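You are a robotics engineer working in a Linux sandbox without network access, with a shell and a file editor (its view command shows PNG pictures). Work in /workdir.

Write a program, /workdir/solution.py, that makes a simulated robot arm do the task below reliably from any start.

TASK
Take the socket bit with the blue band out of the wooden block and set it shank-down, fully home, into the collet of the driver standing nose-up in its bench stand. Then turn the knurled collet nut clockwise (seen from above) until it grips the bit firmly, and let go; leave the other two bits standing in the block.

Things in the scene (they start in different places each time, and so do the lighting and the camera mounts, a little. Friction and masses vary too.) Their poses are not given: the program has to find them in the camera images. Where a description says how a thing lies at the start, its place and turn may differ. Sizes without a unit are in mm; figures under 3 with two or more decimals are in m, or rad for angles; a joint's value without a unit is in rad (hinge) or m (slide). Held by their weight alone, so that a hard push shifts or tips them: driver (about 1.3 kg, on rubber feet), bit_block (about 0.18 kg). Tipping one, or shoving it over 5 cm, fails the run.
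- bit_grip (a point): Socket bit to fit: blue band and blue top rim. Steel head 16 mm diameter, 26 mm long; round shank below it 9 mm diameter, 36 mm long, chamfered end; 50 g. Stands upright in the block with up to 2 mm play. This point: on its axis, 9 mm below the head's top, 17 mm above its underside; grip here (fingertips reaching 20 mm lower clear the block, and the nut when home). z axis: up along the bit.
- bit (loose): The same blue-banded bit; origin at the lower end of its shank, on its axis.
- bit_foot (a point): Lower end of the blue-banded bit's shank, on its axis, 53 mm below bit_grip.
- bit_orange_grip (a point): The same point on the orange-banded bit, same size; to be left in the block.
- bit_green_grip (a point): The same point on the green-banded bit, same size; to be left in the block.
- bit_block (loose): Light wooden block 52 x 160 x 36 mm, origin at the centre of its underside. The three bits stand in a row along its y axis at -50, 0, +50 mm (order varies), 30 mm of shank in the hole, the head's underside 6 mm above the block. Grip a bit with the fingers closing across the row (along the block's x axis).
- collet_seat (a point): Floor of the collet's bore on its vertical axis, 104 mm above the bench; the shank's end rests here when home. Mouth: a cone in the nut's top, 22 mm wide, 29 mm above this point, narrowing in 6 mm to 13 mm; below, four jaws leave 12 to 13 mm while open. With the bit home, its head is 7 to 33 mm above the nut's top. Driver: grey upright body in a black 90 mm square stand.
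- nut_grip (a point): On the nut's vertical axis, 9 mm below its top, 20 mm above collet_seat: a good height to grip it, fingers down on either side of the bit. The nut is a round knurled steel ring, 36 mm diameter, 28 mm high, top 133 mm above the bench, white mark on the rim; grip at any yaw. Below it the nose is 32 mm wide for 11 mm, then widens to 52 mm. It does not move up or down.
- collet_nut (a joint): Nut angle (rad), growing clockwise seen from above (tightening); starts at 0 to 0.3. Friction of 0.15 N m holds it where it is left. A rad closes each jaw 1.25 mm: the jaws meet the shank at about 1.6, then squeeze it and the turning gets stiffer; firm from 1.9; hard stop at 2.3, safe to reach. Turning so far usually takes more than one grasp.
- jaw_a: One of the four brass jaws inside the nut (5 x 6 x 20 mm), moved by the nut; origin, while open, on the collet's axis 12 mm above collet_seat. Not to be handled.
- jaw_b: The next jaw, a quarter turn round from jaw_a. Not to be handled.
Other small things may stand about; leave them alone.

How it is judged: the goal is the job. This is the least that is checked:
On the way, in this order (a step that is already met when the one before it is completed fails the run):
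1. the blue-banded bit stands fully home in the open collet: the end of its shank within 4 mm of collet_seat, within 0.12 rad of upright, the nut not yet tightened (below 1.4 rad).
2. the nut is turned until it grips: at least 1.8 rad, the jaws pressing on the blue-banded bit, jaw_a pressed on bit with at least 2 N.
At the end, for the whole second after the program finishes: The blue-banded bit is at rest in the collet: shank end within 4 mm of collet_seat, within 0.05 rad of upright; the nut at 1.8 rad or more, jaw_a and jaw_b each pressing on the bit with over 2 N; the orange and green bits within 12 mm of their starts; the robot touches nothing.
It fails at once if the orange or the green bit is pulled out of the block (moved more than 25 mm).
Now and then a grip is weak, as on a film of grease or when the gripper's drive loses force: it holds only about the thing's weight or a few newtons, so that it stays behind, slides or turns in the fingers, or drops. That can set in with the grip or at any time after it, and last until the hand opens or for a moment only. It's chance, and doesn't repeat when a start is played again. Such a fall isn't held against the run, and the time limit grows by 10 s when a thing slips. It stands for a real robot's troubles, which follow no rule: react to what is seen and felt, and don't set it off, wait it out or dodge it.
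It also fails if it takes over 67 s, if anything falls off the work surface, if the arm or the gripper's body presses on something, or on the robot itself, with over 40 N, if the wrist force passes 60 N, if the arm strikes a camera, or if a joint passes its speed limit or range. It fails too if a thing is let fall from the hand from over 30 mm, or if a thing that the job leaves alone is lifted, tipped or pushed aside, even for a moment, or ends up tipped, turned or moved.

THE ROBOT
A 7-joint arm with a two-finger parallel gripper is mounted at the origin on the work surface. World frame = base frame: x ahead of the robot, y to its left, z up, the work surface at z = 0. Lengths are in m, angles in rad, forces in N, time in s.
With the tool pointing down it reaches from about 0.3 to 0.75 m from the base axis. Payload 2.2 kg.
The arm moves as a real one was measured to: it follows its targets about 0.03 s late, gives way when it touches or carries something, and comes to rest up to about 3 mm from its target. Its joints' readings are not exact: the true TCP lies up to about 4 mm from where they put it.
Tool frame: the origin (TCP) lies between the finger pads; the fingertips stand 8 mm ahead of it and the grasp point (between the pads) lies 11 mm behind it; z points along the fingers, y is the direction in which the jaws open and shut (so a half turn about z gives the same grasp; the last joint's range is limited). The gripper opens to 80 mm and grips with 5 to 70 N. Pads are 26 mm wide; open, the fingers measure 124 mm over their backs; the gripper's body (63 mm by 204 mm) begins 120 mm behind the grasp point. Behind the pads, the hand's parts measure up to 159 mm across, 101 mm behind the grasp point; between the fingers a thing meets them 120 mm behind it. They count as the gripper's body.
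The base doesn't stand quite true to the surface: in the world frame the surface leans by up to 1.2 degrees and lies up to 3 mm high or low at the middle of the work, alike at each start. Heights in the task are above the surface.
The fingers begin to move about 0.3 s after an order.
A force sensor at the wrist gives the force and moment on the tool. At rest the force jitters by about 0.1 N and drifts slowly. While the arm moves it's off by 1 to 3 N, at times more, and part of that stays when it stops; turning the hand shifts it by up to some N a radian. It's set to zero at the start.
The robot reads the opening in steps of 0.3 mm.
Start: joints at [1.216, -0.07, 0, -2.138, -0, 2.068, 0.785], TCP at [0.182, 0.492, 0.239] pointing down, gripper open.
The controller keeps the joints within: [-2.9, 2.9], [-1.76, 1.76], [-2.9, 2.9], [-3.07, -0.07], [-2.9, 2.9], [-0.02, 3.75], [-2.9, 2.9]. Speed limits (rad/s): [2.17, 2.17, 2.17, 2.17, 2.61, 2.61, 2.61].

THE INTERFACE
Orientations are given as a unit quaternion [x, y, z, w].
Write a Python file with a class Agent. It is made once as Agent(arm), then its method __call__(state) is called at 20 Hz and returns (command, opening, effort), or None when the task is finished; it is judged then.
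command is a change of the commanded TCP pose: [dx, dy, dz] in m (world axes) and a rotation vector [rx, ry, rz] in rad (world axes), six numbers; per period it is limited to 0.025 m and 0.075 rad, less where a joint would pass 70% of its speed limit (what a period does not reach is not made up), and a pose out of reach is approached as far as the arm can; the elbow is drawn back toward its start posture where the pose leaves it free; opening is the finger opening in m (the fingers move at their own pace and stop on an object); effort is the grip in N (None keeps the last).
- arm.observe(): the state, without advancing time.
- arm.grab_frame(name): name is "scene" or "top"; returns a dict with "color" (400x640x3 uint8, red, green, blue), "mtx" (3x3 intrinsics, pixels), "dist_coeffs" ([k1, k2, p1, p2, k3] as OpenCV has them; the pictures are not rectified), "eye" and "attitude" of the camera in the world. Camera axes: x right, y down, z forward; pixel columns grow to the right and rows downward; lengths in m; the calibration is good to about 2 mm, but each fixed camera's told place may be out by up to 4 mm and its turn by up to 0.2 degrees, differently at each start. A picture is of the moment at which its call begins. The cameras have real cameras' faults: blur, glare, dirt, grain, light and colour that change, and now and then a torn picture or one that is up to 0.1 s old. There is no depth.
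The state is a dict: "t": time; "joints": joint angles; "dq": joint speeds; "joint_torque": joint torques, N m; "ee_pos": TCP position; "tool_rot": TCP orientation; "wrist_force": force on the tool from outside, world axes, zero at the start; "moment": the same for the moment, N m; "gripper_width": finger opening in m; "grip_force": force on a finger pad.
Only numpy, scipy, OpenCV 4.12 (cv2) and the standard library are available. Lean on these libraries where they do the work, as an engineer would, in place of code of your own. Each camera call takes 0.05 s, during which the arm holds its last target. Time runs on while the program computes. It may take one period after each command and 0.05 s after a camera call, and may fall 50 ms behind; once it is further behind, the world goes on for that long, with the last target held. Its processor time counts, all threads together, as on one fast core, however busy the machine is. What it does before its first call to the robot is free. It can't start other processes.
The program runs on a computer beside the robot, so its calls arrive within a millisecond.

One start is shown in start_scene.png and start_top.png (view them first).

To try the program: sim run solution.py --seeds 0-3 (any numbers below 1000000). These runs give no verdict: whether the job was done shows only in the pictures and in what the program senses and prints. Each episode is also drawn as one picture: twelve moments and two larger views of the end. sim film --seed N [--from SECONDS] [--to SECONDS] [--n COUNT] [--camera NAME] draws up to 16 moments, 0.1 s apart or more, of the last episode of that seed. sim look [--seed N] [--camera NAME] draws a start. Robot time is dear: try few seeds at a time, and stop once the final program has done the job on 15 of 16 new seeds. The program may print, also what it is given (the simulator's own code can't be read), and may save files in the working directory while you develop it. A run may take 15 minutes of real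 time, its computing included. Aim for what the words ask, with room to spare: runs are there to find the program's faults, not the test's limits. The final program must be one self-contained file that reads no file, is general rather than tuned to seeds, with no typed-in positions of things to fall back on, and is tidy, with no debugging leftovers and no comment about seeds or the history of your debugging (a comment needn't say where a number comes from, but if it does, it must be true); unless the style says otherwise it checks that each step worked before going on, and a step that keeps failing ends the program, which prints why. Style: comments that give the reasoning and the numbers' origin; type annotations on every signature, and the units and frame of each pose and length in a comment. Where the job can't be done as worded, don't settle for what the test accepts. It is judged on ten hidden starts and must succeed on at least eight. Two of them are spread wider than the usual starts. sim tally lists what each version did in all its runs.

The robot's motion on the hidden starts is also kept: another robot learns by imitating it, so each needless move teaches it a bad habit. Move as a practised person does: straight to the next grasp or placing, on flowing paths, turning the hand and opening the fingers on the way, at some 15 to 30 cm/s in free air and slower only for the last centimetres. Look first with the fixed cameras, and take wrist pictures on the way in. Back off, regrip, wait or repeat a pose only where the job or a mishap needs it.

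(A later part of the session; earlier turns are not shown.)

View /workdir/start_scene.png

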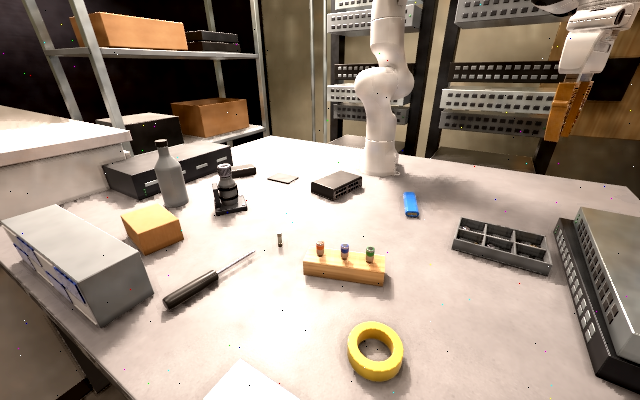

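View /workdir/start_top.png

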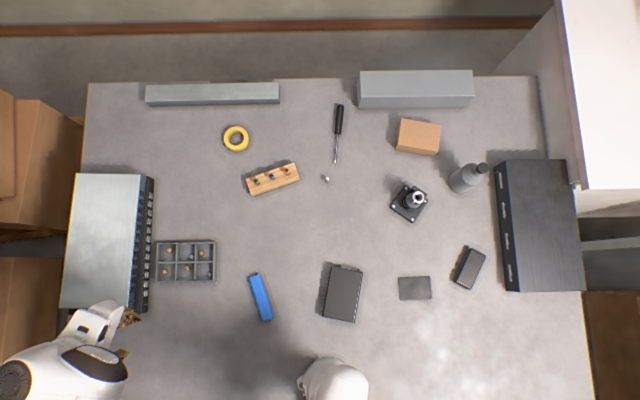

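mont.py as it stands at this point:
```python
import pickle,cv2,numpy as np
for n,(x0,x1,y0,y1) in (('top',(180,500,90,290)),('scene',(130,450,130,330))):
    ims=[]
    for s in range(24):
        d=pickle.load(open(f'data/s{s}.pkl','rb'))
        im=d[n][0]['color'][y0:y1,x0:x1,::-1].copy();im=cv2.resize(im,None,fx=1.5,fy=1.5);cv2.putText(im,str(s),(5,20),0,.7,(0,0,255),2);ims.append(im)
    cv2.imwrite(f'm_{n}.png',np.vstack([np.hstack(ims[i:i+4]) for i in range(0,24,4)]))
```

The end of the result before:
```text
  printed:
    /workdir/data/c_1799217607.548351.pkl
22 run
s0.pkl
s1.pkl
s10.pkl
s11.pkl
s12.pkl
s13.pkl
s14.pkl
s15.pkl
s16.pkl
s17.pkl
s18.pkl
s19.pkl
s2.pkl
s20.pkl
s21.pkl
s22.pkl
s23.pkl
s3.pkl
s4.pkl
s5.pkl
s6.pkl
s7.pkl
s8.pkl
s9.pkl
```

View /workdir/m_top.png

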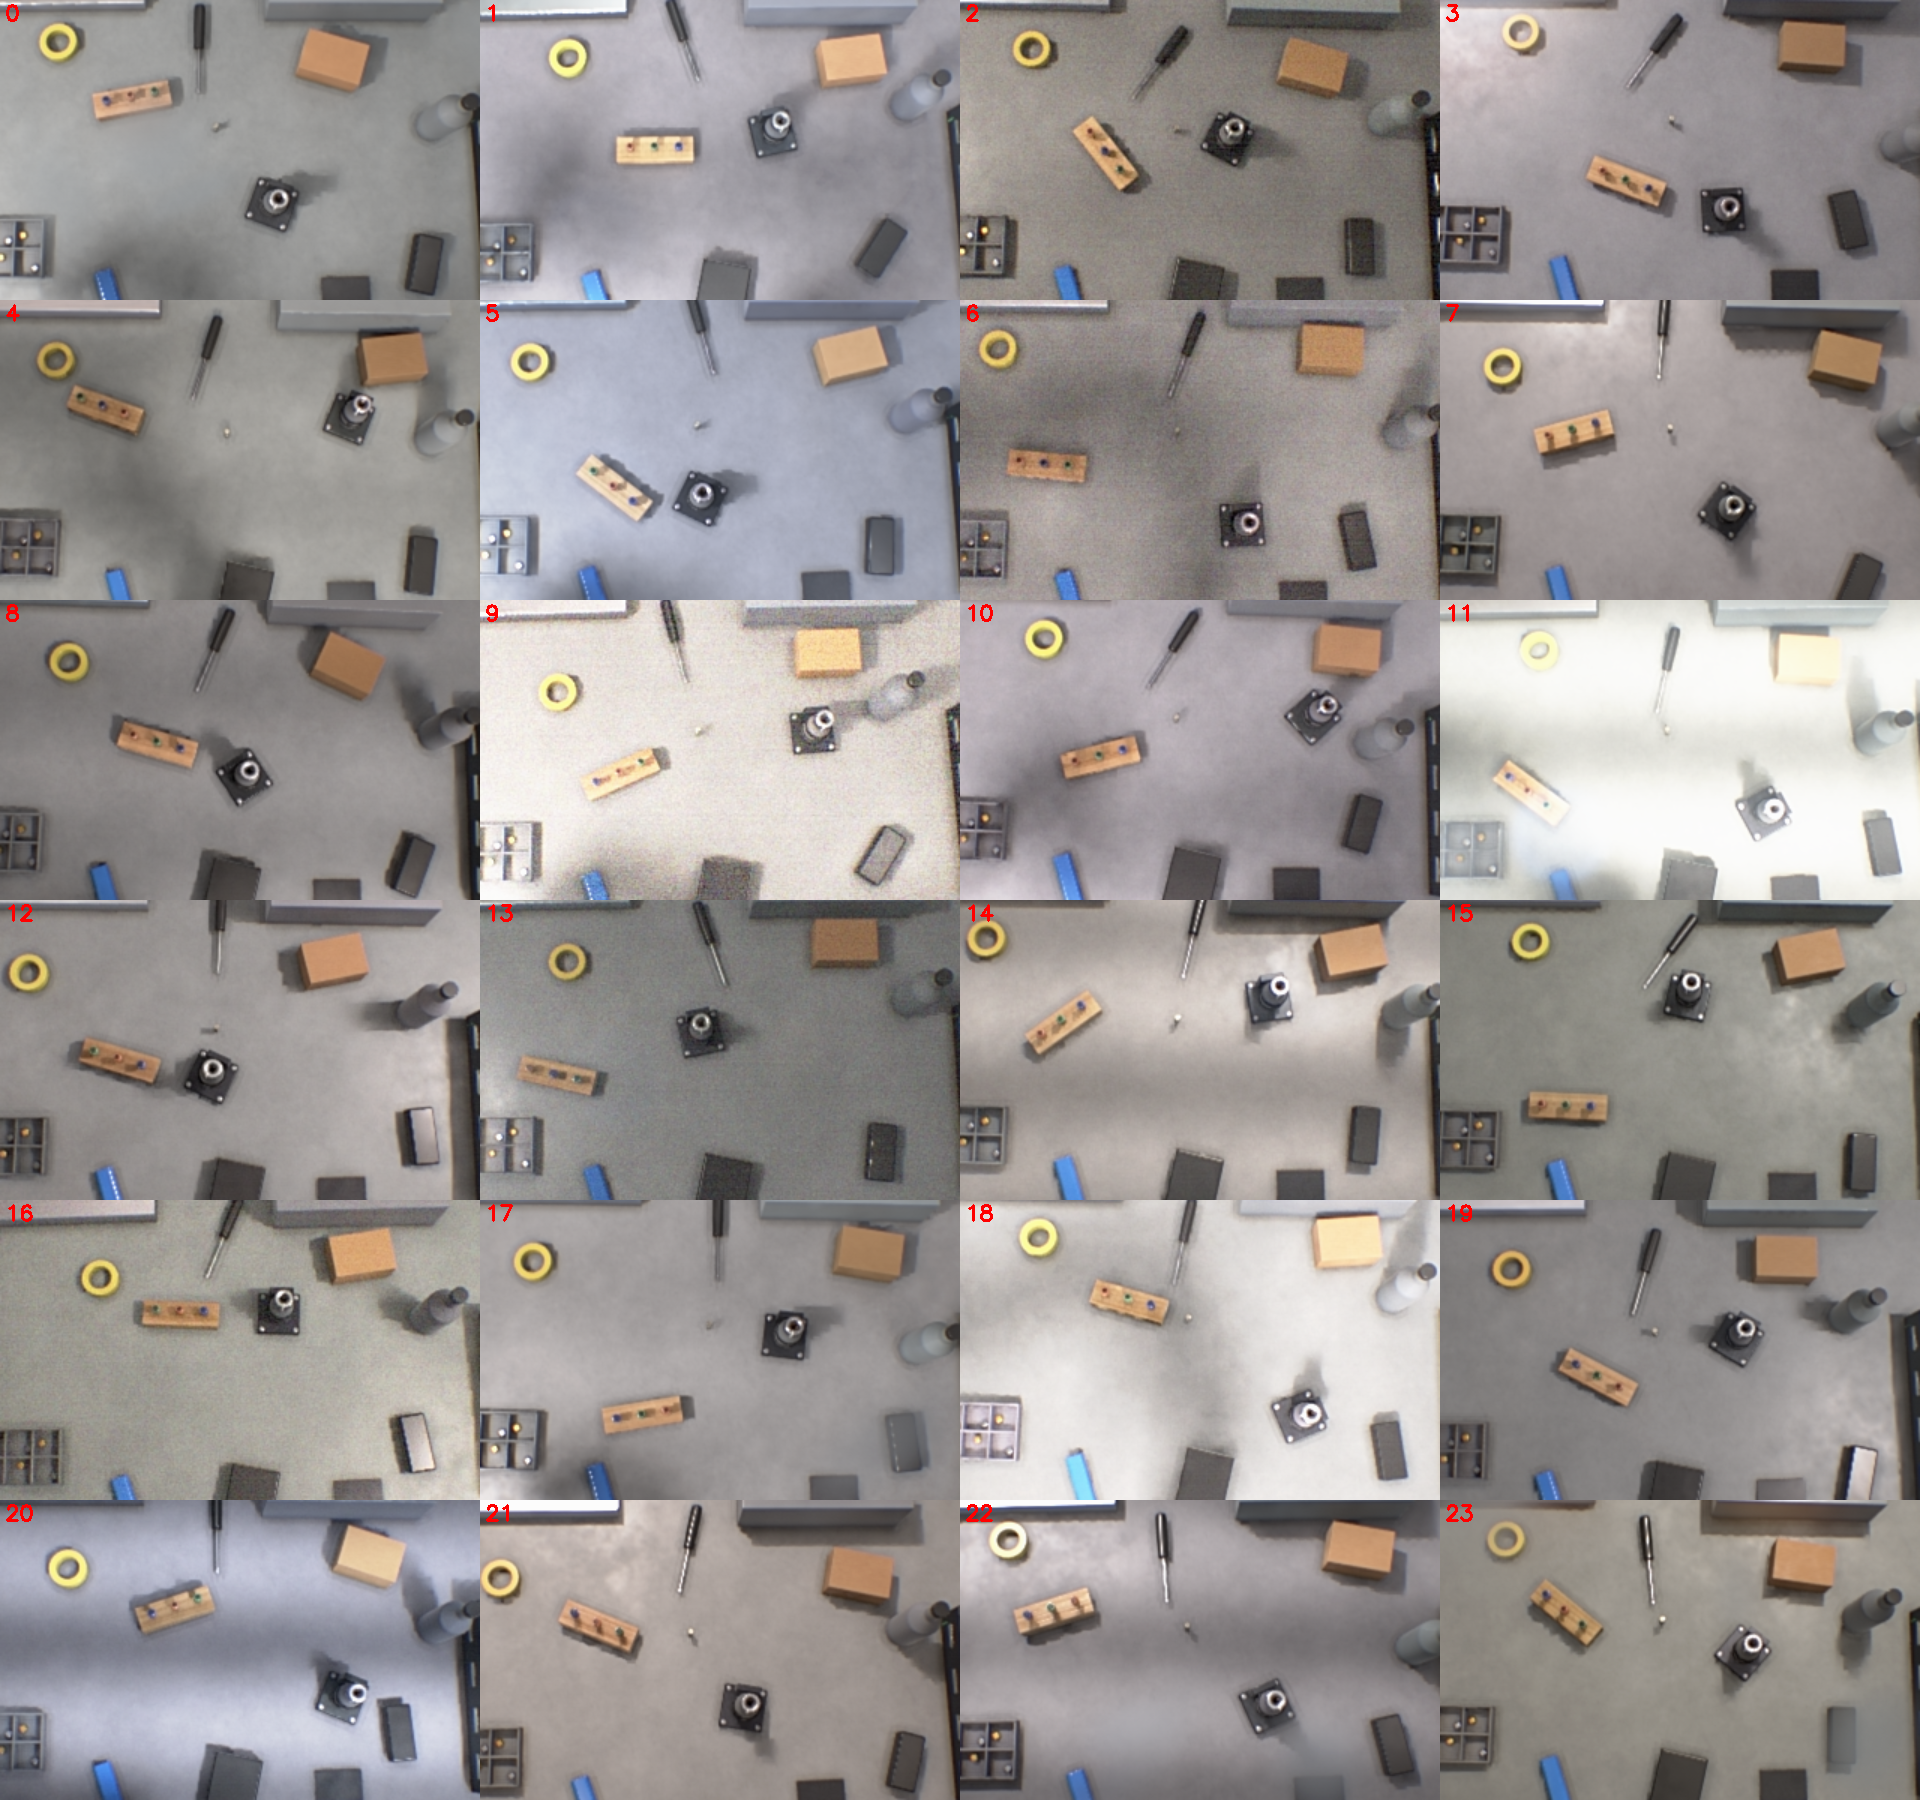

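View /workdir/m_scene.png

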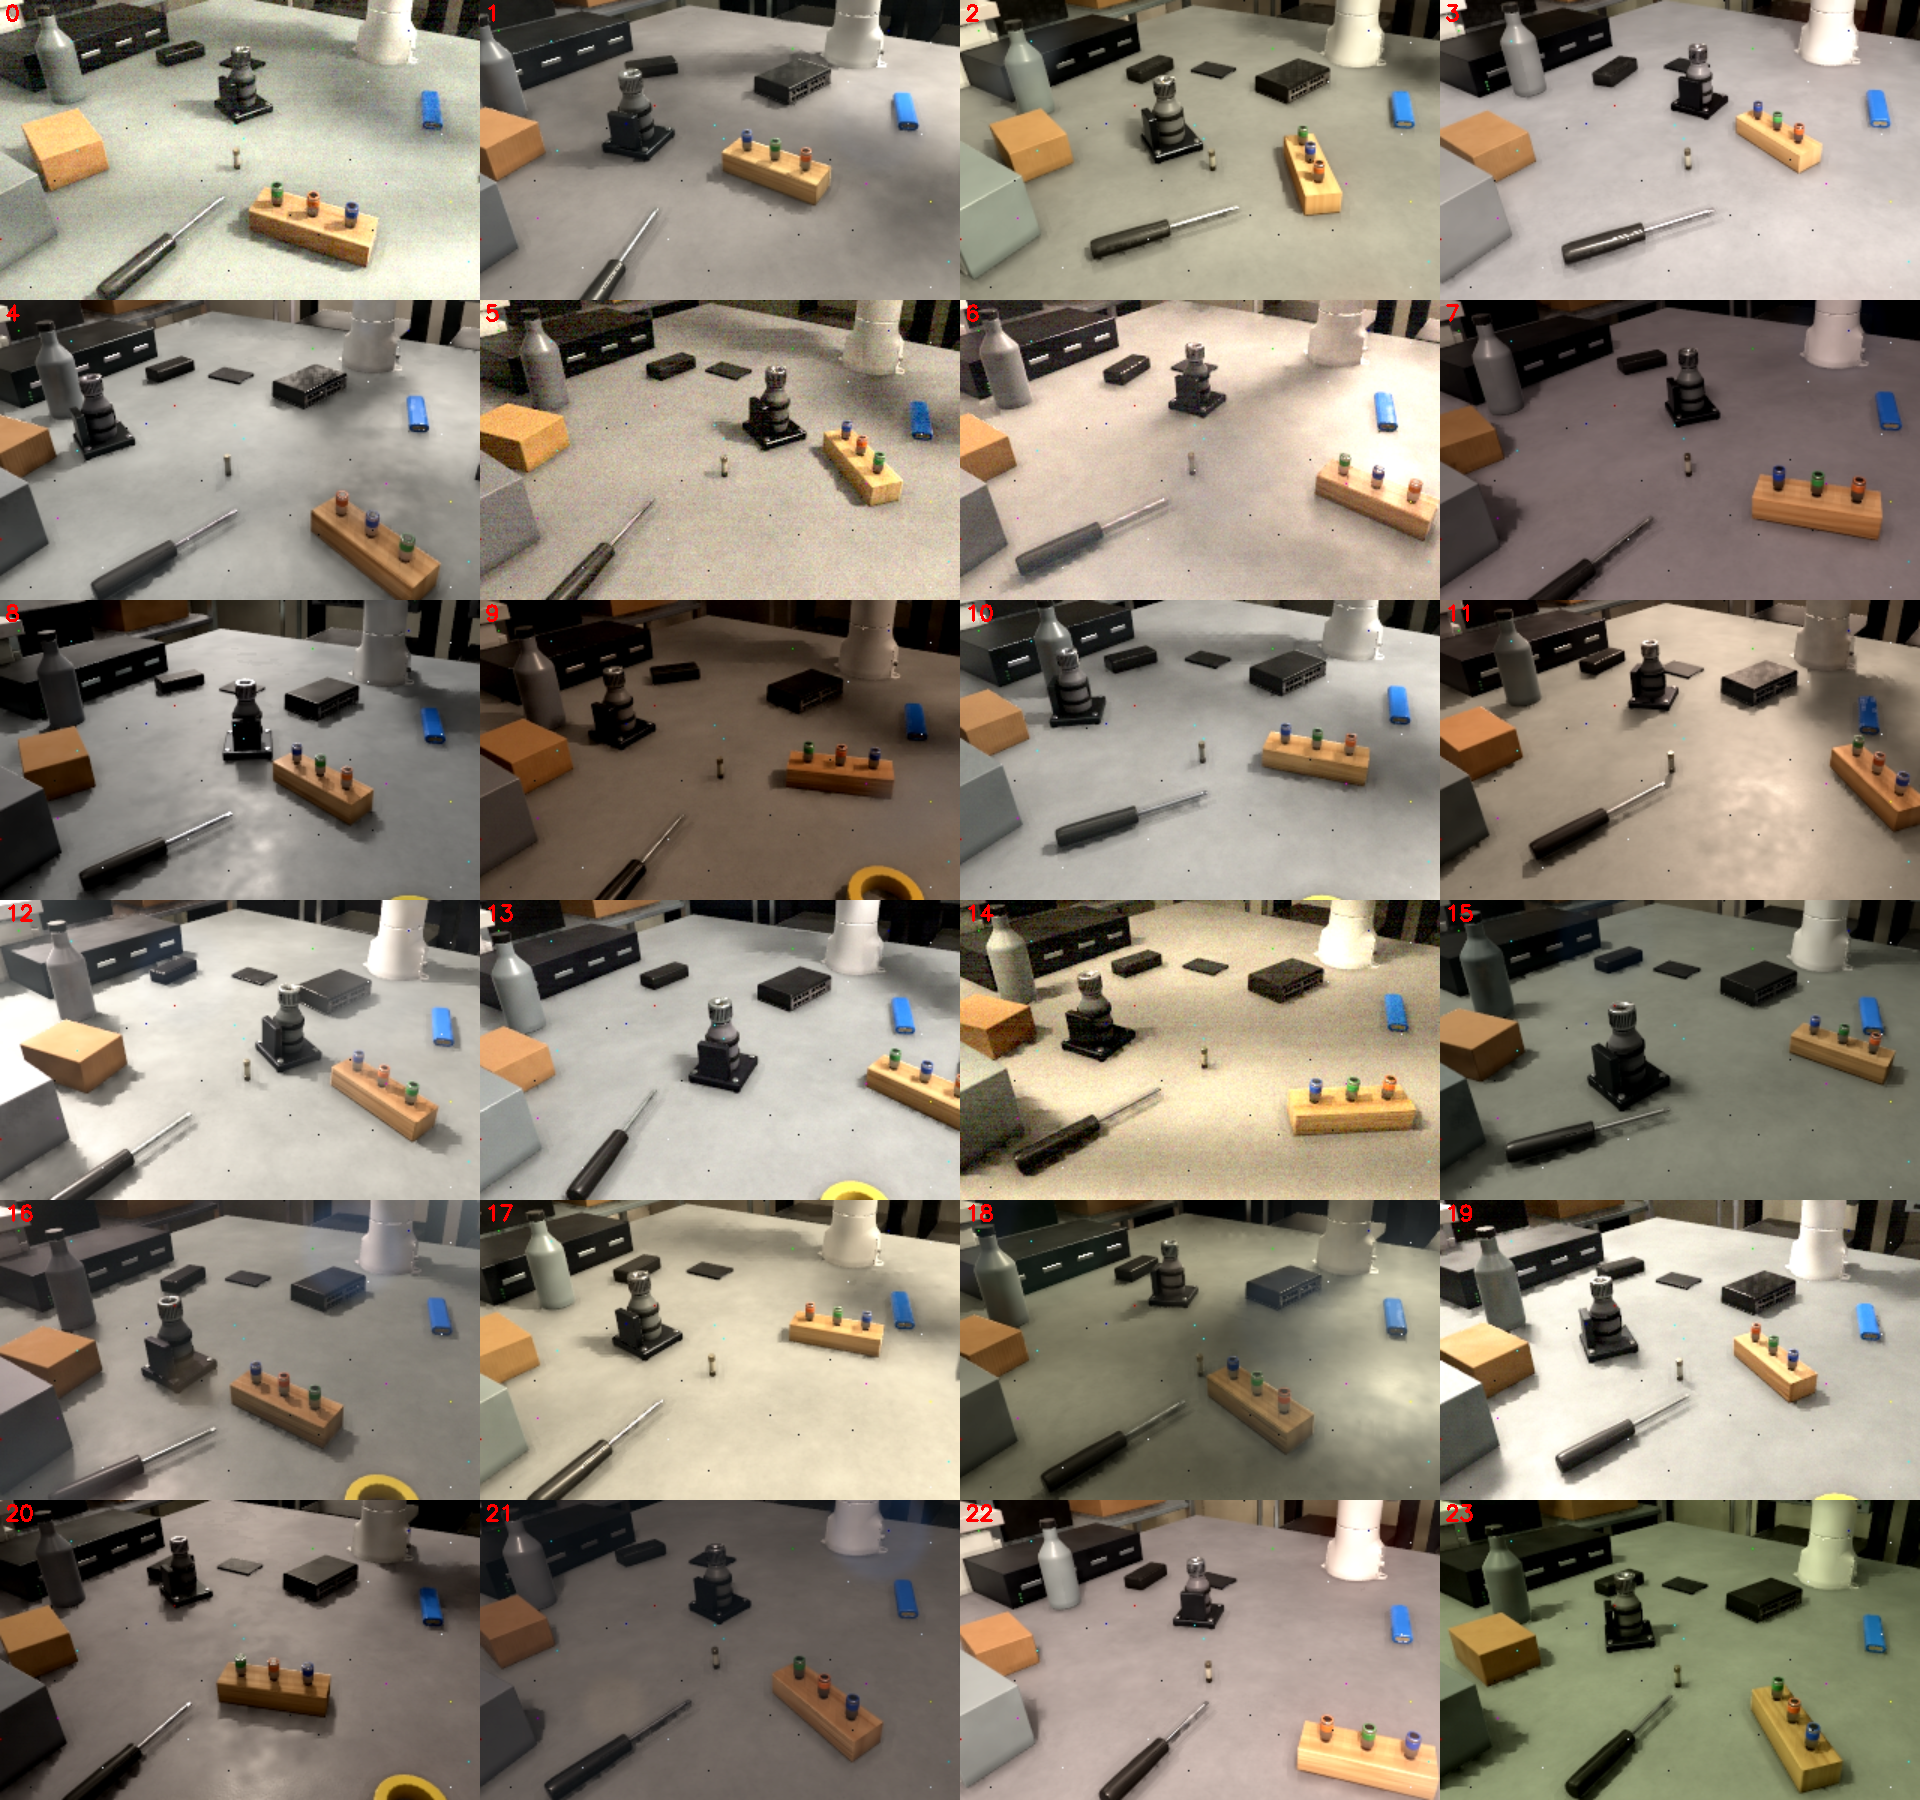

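```bash
cd /workdir; cat > z2.py <<'E'
import pickle,cv2,numpy as np
T={0:(275,200),1:(298,125),2:(272,132),4:(355,110),9:(338,125),11:(328,210),13:(222,128),15:(250,92),18:(345,213),20:(350,193),12:(212,172),6:(285,222)}
S={0:(240,85),1:(155,115),2:(208,118),4:(97,115),9:(140,107),11:(210,77),13:(242,143),15:(185,150),18:(210,75),20:(183,72),12:(288,127),6:(235,80)}
for n,P,(x0,y0),h in (('top',T,(180,90),26),('scene',S,(130,130),39)):
    ims=[]
    for s,(u,v) in P.items():
        d=pickle.load(open(f'data/s{s}.pkl','rb'))
        im=np.median([f['color'] for f in d[n]],0).astype(np.uint8)[...,::-1]
        x=int(x0+u/1.5);y=int(y0+v/1.5)
        c=cv2.resize(im[y-h:y+h,x-h:x+h],(468,468),interpolation=cv2.INTER_CUBIC)
        if n=='scene': c=(255*(c/255)**.6).astype(np.uint8)
        cv2.putText(c,str(s),(5,20),0,.7,(0,0,255),2);ims.append(c)
    cv2.imwrite(f'm_{n}.png',np.vstack([np.hstack(ims[i:i+4]) for i in range(0,12,4)]))
E
python3 z2.py
```

View /workdir/m_top.png

View /workdir/m_scene.png

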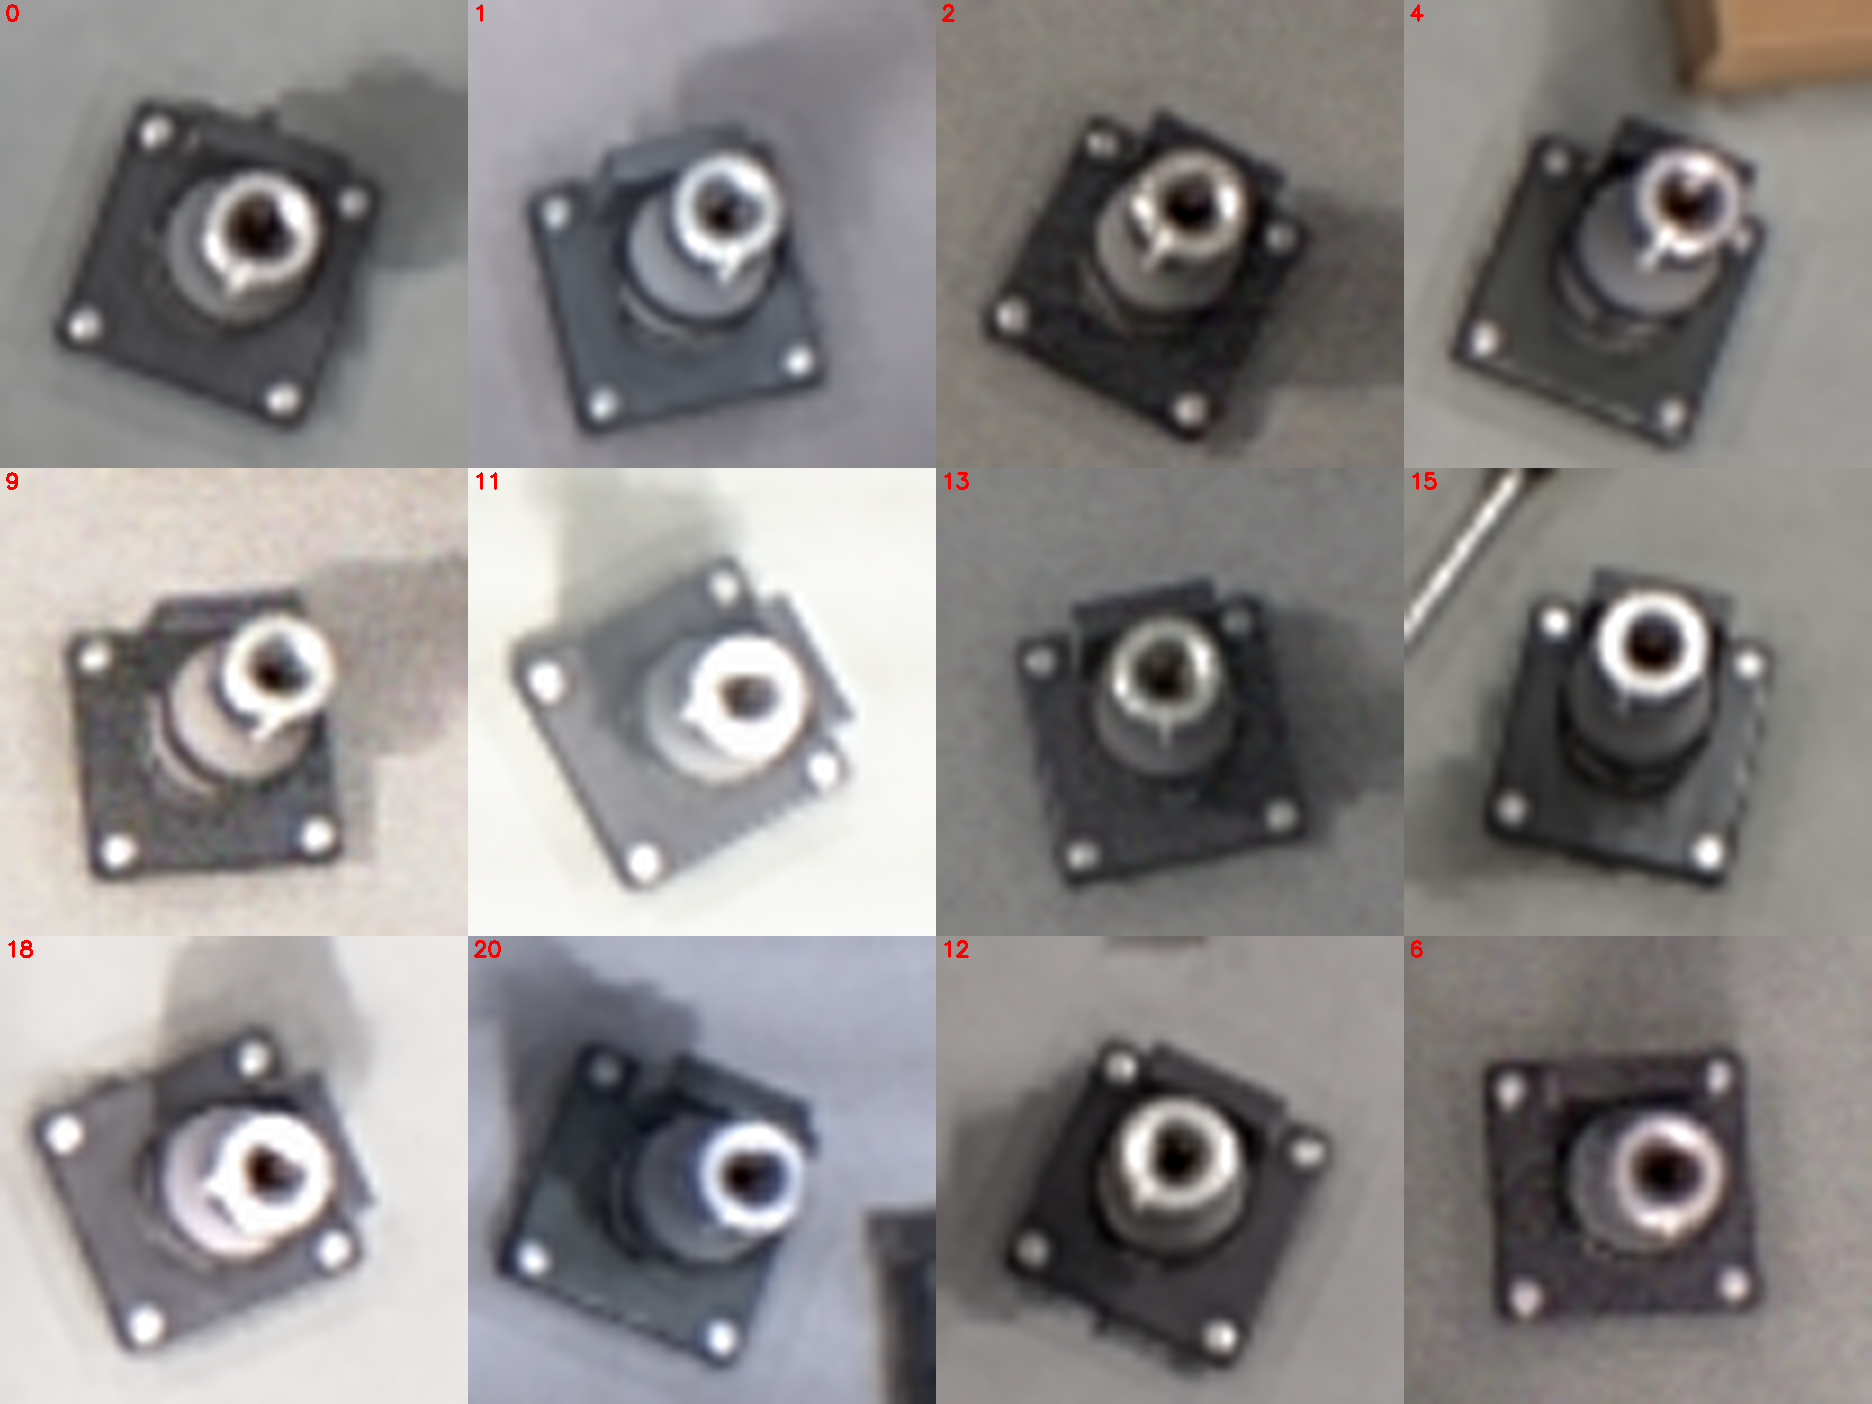

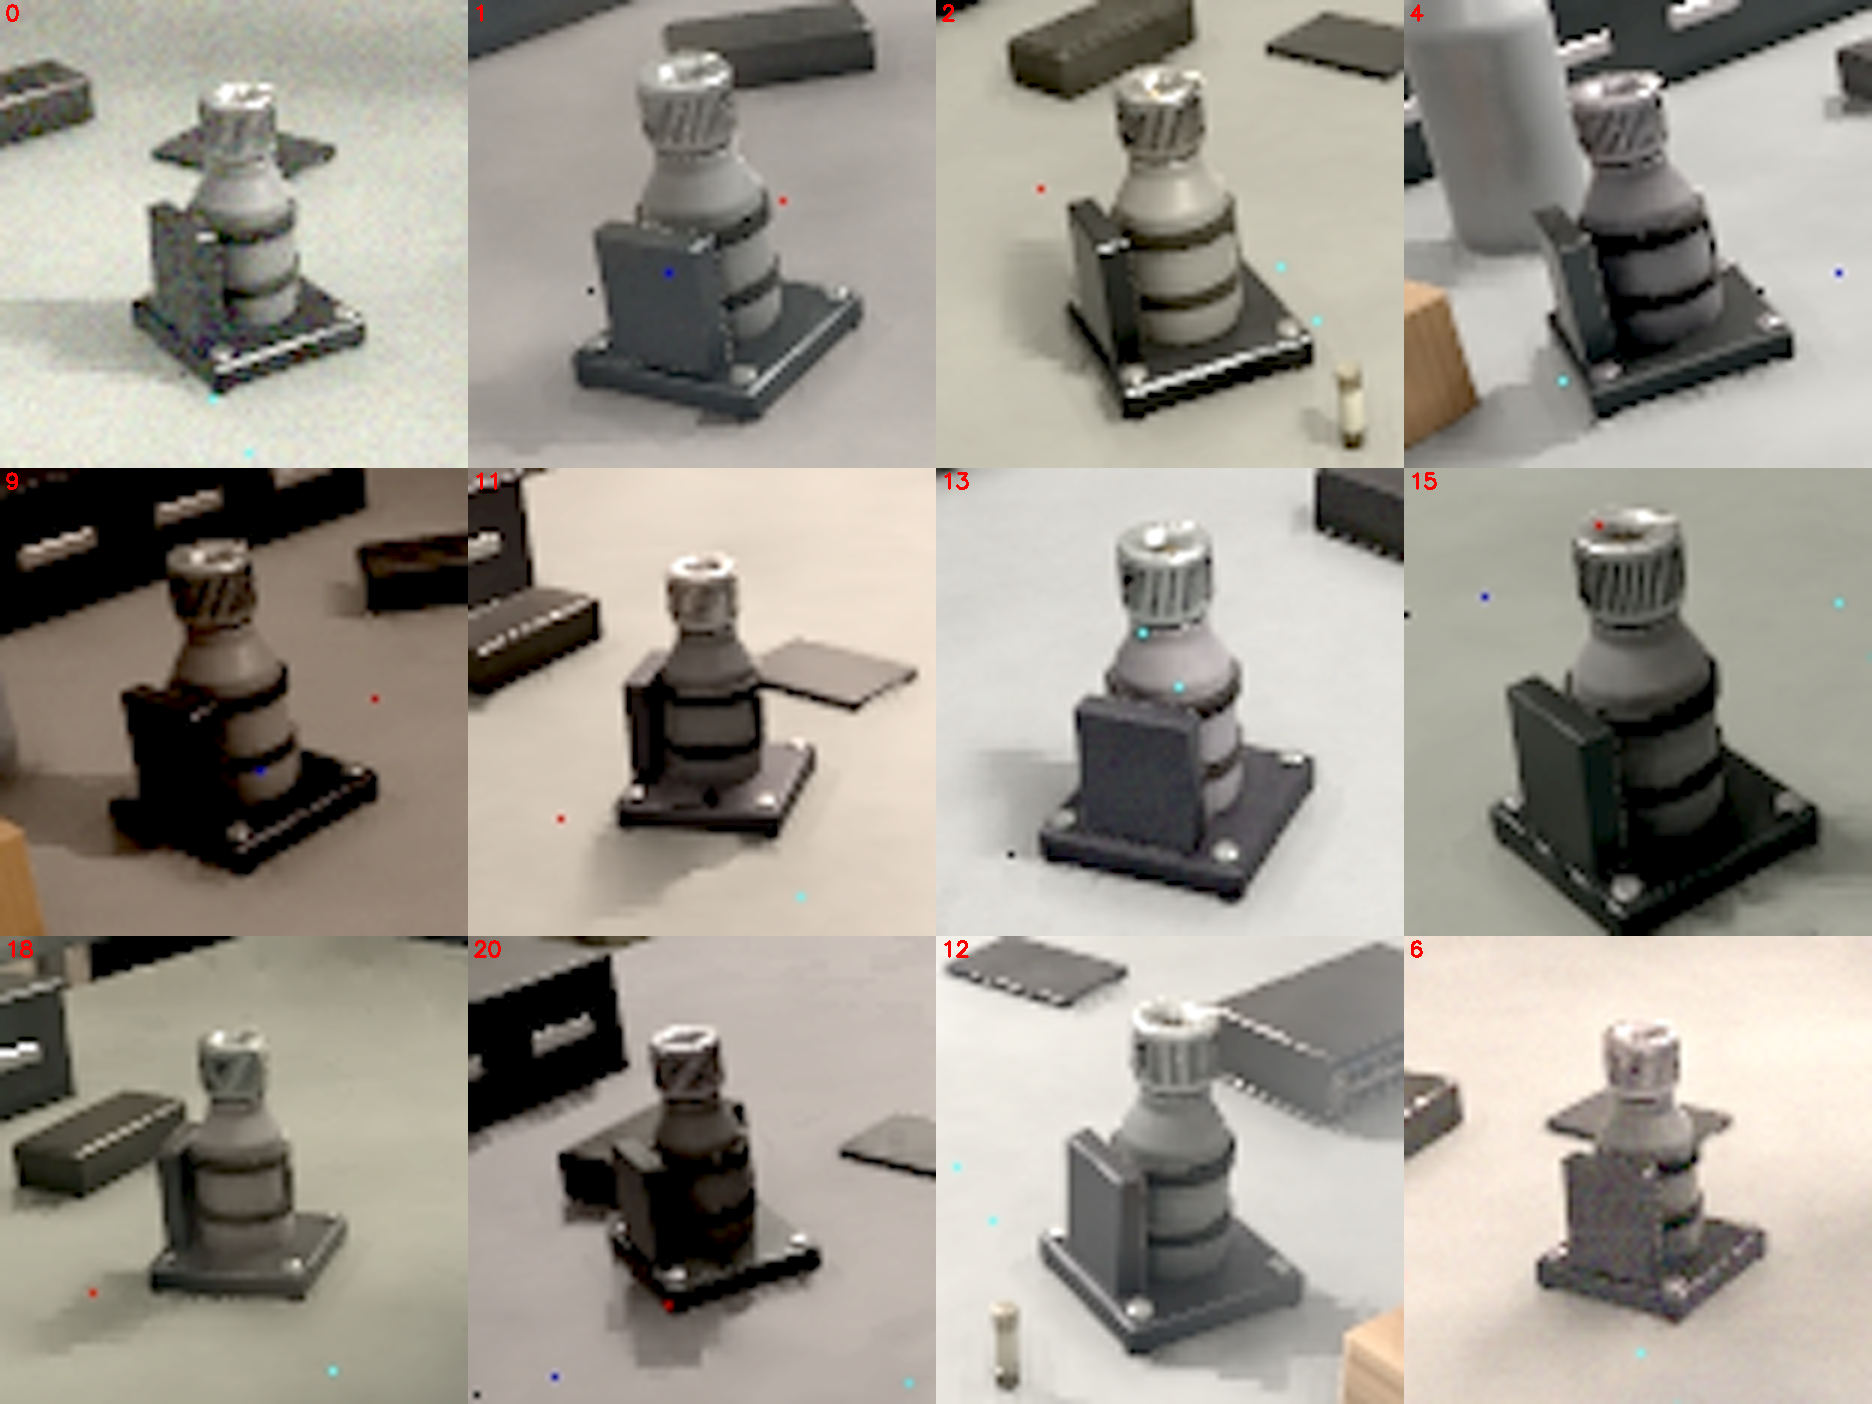

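```bash
cd /workdir; cat > vis.py <<'E'
from __future__ import annotations
import cv2, numpy as np
from scipy.spatial.transform import Rotation
from scipy import ndimage, optimize
Array=np.ndarray
class View:
    def __init__(self, frames):
        f=frames[-1]
        st=np.stack([g["color"] for g in frames])
        self.image=np.median(st,0).astype(np.float32)
        self.mtx,self.dist,self.eye=f["mtx"],np.asarray(f["dist_coeffs"],float),np.asarray(f["eye"],float)
        self.rot=Rotation.from_quat(f["attitude"]).as_matrix()
    def project(self,p):
        c=(np.asarray(p,float)-self.eye)@self.rot
        uv=cv2.projectPoints(c.reshape(-1,3),np.zeros(3),np.zeros(3),self.mtx,self.dist)[0]
        return uv.reshape(c.shape[:-1]+(2,))
    def ray(self,uv):
        n=cv2.undistortPoints(np.asarray(uv,float).reshape(1,1,2),self.mtx,self.dist).ravel()
        d=self.rot@np.r_[n,1.];return d/np.linalg.norm(d)
    def at_height(self,uv,z):
        d=self.ray(uv);return self.eye+d*(z-self.eye[2])/d[2]
    def plan(self,img,origin,shape,step,z):
        # column -> x, row -> y
        H=self.rot.T@np.array([[step,0,origin[0]-self.eye[0]],[0,step,origin[1]-self.eye[1]],[0,0,z-self.eye[2]]])
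        mx,my=cv2.initUndistortRectifyMap(self.mtx,self.dist,np.linalg.inv(H),np.eye(3),shape,cv2.CV_32FC1)
        return cv2.remap(img,mx,my,cv2.INTER_LINEAR,borderMode=cv2.BORDER_REPLICATE)
    def sample(self,img,p):
        uv=self.project(p)
        return ndimage.map_coordinates(img,[uv[...,1],uv[...,0]],order=1,mode='nearest')
ORG=np.array([.22,-.5]);STEP=.0025;SHAPE=(240,400)
def grid(r,step):
    n=int(round(r/step));a=np.arange(-n,n+1)*step
    return np.meshgrid(a,a)
def peaks(score,n,gap):
    s=score.copy();out=[]
    for _ in range(n):
        _,v,_,(c,r)=cv2.minMaxLoc(s);out.append((v,np.array([c,r])));cv2.circle(s,(c,r),gap,-1e9,-1)
    return out
def match(img,t):
    h=t.shape[0]//2
    return cv2.matchTemplate(cv2.copyMakeBorder(img,h,h,h,h,cv2.BORDER_REPLICATE),t.astype(np.float32),cv2.TM_CCOEFF_NORMED)
def circle(r,n=48):
    a=np.linspace(0,2*np.pi,n,endpoint=False);return r*np.c_[np.cos(a),np.sin(a),0*a]
def find_nut(top):
    g=top.image.mean(2)
    X,Y=grid(.0225,STEP);R=np.hypot(X,Y)
    t=cv2.GaussianBlur((((R>.010)&(R<.018))*1.-.5*(R<.0065)).astype(np.float32),(0,0),.8)
    sc=match(top.plan(g,ORG,SHAPE,STEP,.133),t)
    res=[]
    for v,px in peaks(sc,5,10):
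        xy=ORG+px*STEP
        # bolts
        X,Y=grid(.006,.0015)
        a=np.radians(np.arange(0,90,2.))[:,None]+np.arange(4)*np.pi/2
        b=np.stack([xy[0]+.0509*np.cos(a),xy[1]+.0509*np.sin(a),0*a+.015],-1)
        c=top.sample(g,b);ring=top.sample(g,b[:,:,None]+circle(.008,8)).mean(-1)
        con=np.sort((c-ring)/(c+ring+10),1)[:,1:].mean(1)
        res.append((v+con.max(),v,con.max(),xy,a[con.argmax(),0]))
    res.sort(key=lambda r:-r[0])
    xy=res[0][3]
    rings=np.stack([circle(r) for r in (.0150,.0210,.008)])
    def cost(d):
        s=np.log(top.sample(g,np.r_[xy+d*1e-3,.133]+rings)+30)
        return -(2*s[0]-s[1]*1.3-s[2]*.7).mean()
    d=optimize.minimize(cost,[0,0],method='Nelder-Mead',options=dict(initial_simplex=[[0,0],[1,0],[0,1]],xatol=.05,fatol=1e-3)).x
    return np.r_[xy+d*1e-3,.133],res
def chroma(v):
    im=cv2.GaussianBlur(v.image,(0,0),.6)
    return im
def balanced(v):
    b=np.median(v.plan(v.image,(.35,-.3),(30,60),.01,0).reshape(-1,3),0)
    im=v.image/b
    return im
def find_block(top,scene):
    L=np.log(balanced(top)+.1)
    wood=np.clip(L[...,0]-L[...,2],0,None)
    w=top.plan(wood,ORG,SHAPE,STEP,.036)
    w=cv2.GaussianBlur(w,(0,0),1)
    w2=cv2.resize(w,None,fx=.5,fy=.5,interpolation=cv2.INTER_AREA)
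    X,Y=grid(.095,2*STEP);best=None;S=[]
    angs=np.radians(np.arange(0,180,6.))
    for a in angs:
        u=X*np.cos(a)+Y*np.sin(a);v=-X*np.sin(a)+Y*np.cos(a)
        ins=(abs(u)<.080)&(abs(v)<.026);out=(abs(u)<.095)&(abs(v)<.045)&~ins
        m=ins|out
        k=(ins/ins.sum()-out/out.sum()).astype(np.float32)
        mean=cv2.filter2D(w2,-1,(m/m.sum()).astype(np.float32));sq=cv2.filter2D(w2*w2,-1,(m/m.sum()).astype(np.float32))
        S.append(cv2.filter2D(w2,-1,k)*.5/np.sqrt(np.maximum(sq-mean**2,0)+.03**2))
    S=np.array(S);pk=peaks(S.max(0),3,12)
    v,px=pk[0];a=angs[S[:,px[1],px[0]].argmax()];xy=ORG+(px*2+.5)*STEP
    e=np.array([(s,t) for s in np.linspace(-.07,.07,15) for t in (-1,1)]);e2=np.array([(s,t) for t in np.linspace(-.02,.02,7) for s in (-1,1)])
    def pts(m): return np.r_[e*[1,.026+m],e2*[.08+m,1]]
    P=np.stack([pts(-.003),pts(.003)])
    def cost(d):
        an=a+d[2]*.02;c,s=np.cos(an),np.sin(an)
        q=xy+d[:2]*1e-3+P@np.array([[c,s],[-s,c]])
        val=top.sample(wood,np.concatenate([q,0*q[...,:1]+.036],-1))
        return (val[1]-val[0]).mean()
    d=optimize.minimize(cost,[0,0,0],method='Nelder-Mead',options=dict(initial_simplex=np.r_[[[0,0,0]],2*np.eye(3)],xatol=.05,fatol=1e-3)).x
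    return xy+d[:2]*1e-3,a+d[2]*.02,[p[0] for p in pk]
E
cat > t1.py <<'E'
from vis import *
import pickle,time
np.set_printoptions(precision=4,suppress=True)
ims=[];ims2=[]
for s in range(24):
    d=pickle.load(open(f'data/s{s}.pkl','rb'));t=time.process_time()
    top,sc=View(d['top'][:3]),View(d['scene'][:3]);t1=time.process_time()
    nut,res=find_nut(top);t2=time.process_time();xy,a,pk=find_block(top,sc)
    print(s,nut,np.array([r[1:3] for r in res[:2]]).ravel(),xy,round(a,2),np.array(pk),np.diff([t,t1,t2,time.process_time()]))
    row=[]
    bits=np.array([np.r_[xy+k*.05*np.array([np.cos(a),np.sin(a)]),.068] for k in(-1,0,1)])
    for v,c,h,P in ((top,nut,12,[nut+circle(.018)]),(sc,nut-[0,0,.02],20,[nut+circle(.018),nut+circle(.018)-[0,0,.028]]),(top,bits[1],28,[b+circle(.008,12) for b in bits]),(sc,bits[1],36,[b+circle(.008,12) for b in bits])):
        u=np.round(v.project(c)).astype(int);k=240/(2*h)
        im=cv2.resize(np.clip(v.image[u[1]-h:u[1]+h,u[0]-h:u[0]+h,::-1],0,255).astype(np.uint8),(240,240),interpolation=cv2.INTER_CUBIC)
        for p in P:
            for q in (v.project(p)-u+h+.5)*k-.5: cv2.circle(im,tuple(np.round(q).astype(int)),0,(0,0,255),-1)
        row.append(im)
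    ims.append(np.hstack(row))
for j in range(2): cv2.imwrite(f'o{j}.png',np.vstack([np.hstack(ims[i:i+2]) for i in range(12*j,12*j+12,2)]))
E
python3 t1.py
```

View /workdir/o0.png

```text
0 [ 0.4544 -0.1258  0.133 ] [0.8572 0.3827 0.5069 0.0921] [0.6736 0.1634] 1.82 [0.8304 0.5309 0.4295] [0.1803 0.0654 1.3107]
1 [ 0.6021 -0.1644  0.133 ] [0.8529 0.334  0.461  0.0146] [0.5725 0.0834] 1.57 [0.8119 0.5906 0.5113] [0.1536 0.0513 1.1736]
2 [ 0.5995 -0.1211  0.133 ] [0.8033 0.4754 0.4399 0.1794] [0.5512 0.137 ] 0.69 [0.8342 0.5434 0.472 ] [0.0973 0.0478 1.2001]
3 [ 0.4258 -0.1254  0.133 ] [0.8362 0.407  0.5293 0.0173] [0.4756 0.0839] 1.22 [0.8689 0.6011 0.5541] [0.1186 0.0538 1.3639]
4 [ 0.6456 -0.2777  0.133 ] [0.7341 0.3237 0.4671 0.0577] [0.6511 0.2461] 1.23 [0.8456 0.5843 0.5323] [0.1177 0.049  1.2296]
5 [ 0.4572 -0.0155  0.133 ] [0.8066 0.3494 0.4594 0.0465] [0.4777 0.1598] 0.91 [0.8539 0.5858 0.506 ] [0.0984 0.0462 1.2556]
6 [ 0.4169 -0.1507  0.133 ] [0.8878 0.3798 0.4549 0.1246] [0.5362 0.2553] 1.5 [0.8591 0.6345 0.6265] [0.1158 0.0505 1.2417]
7 [ 0.4436 -0.1351  0.133 ] [0.8555 0.4429 0.6051 0.0063] [0.5909 0.1851] 1.87 [0.8238 0.5755 0.4898] [0.1184 0.0564 1.0978]
8 [ 0.5104 -0.0789  0.133 ] [0.8634 0.4474 0.4751 0.0049] [0.5755 0.1086] 1.33 [0.8576 0.5501 0.4634] [0.0881 0.0438 1.061 ]
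9 [ 0.6104 -0.2575  0.133 ] [0.8591 0.3505 0.4126 0.1165] [0.5233 0.1497] 1.98 [0.7668 0.621  0.5529] [0.0686 0.0474 1.1497]
10 [ 0.6262 -0.3089  0.133 ] [0.7509 0.3673 0.5477 0.0049] [0.5244 0.149 ] 1.85 [0.8514 0.6035 0.5236] [0.1026 0.0542 1.1605]
11 [ 0.4311 -0.2155  0.133 ] [0.812  0.2201 0.4475 0.033 ] [0.4759 0.2813] 0.95 [0.7144 0.513  0.5013] [0.0556 0.0372 1.0968]
12 [ 0.5116 -0.0009  0.133 ] [0.9008 0.4809 0.466  0.0165] [0.5374 0.1952] 1.27 [0.849  0.5613 0.4905] [0.1054 0.0445 1.0016]
13 [ 0.5978 -0.0085  0.133 ] [0.8763 0.3581 0.5342 0.0719] [0.5072 0.2923] 1.33 [0.8605 0.6318 0.6303] [0.0669 0.0326 0.9762]
14 [ 0.6592 -0.2055  0.133 ] [0.7905 0.2986 0.4479 0.0596] [0.5895 0.2305] 2.22 [0.8187 0.542  0.4888] [0.0577 0.0331 0.9965]
15 [ 0.6721 -0.0513  0.133 ] [0.9087 0.4411 0.5482 0.0377] [0.4259 0.2016] 1.55 [0.8418 0.5602 0.4878] [0.1233 0.0559 1.2905]
16 [ 0.6556 -0.1284  0.133 ] [0.836  0.3904 0.4595 0.0539] [0.6509 0.0834] 1.51 [0.8332 0.5569 0.5259] [0.1042 0.0461 1.2315]
17 [ 0.587  -0.1671  0.133 ] [0.7566 0.3454 0.569  0.0216] [0.4154 0.1243] 1.75 [0.8681 0.5983 0.4898] [0.0543 0.0352 0.9028]
18 [ 0.4116 -0.2487  0.133 ] [0.7754 0.3071 0.4702 0.0028] [0.6392 0.1177] 1.31 [0.8298 0.5756 0.5618] [0.1082 0.0521 0.9153]
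19 [ 0.6013 -0.1837  0.133 ] [0.8822 0.3813 0.5052 0.015 ] [0.5138 0.1157] 1.08 [0.844  0.5853 0.5697] [0.0996 0.0467 0.9275]
20 [ 0.4535 -0.291   0.133 ] [0.7872 0.3451 0.4215 0.1174] [0.6414 0.069 ] 1.88 [0.8373 0.5254 0.4452] [0.0543 0.0323 0.9014]
21 [ 0.4581 -0.1141  0.133 ] [0.8673 0.4228 0.5158 0.1296] [0.6293 0.1906] 1.16 [0.8228 0.5807 0.4835] [0.095  0.0482 1.2011]
22 [ 0.4465 -0.1751  0.133 ] [0.8457 0.413  0.4321 0.0738] [0.6407 0.268 ] 1.86 [0.7338 0.5799 0.5001] [0.0897 0.0482 0.9254]
23 [ 0.5486 -0.1914  0.133 ] [0.8561 0.3974 0.5069 0.0092] [0.6227 0.195 ] 0.89 [0.8313 0.6026 0.531 ] [0.058  0.0335 1.1079]
```

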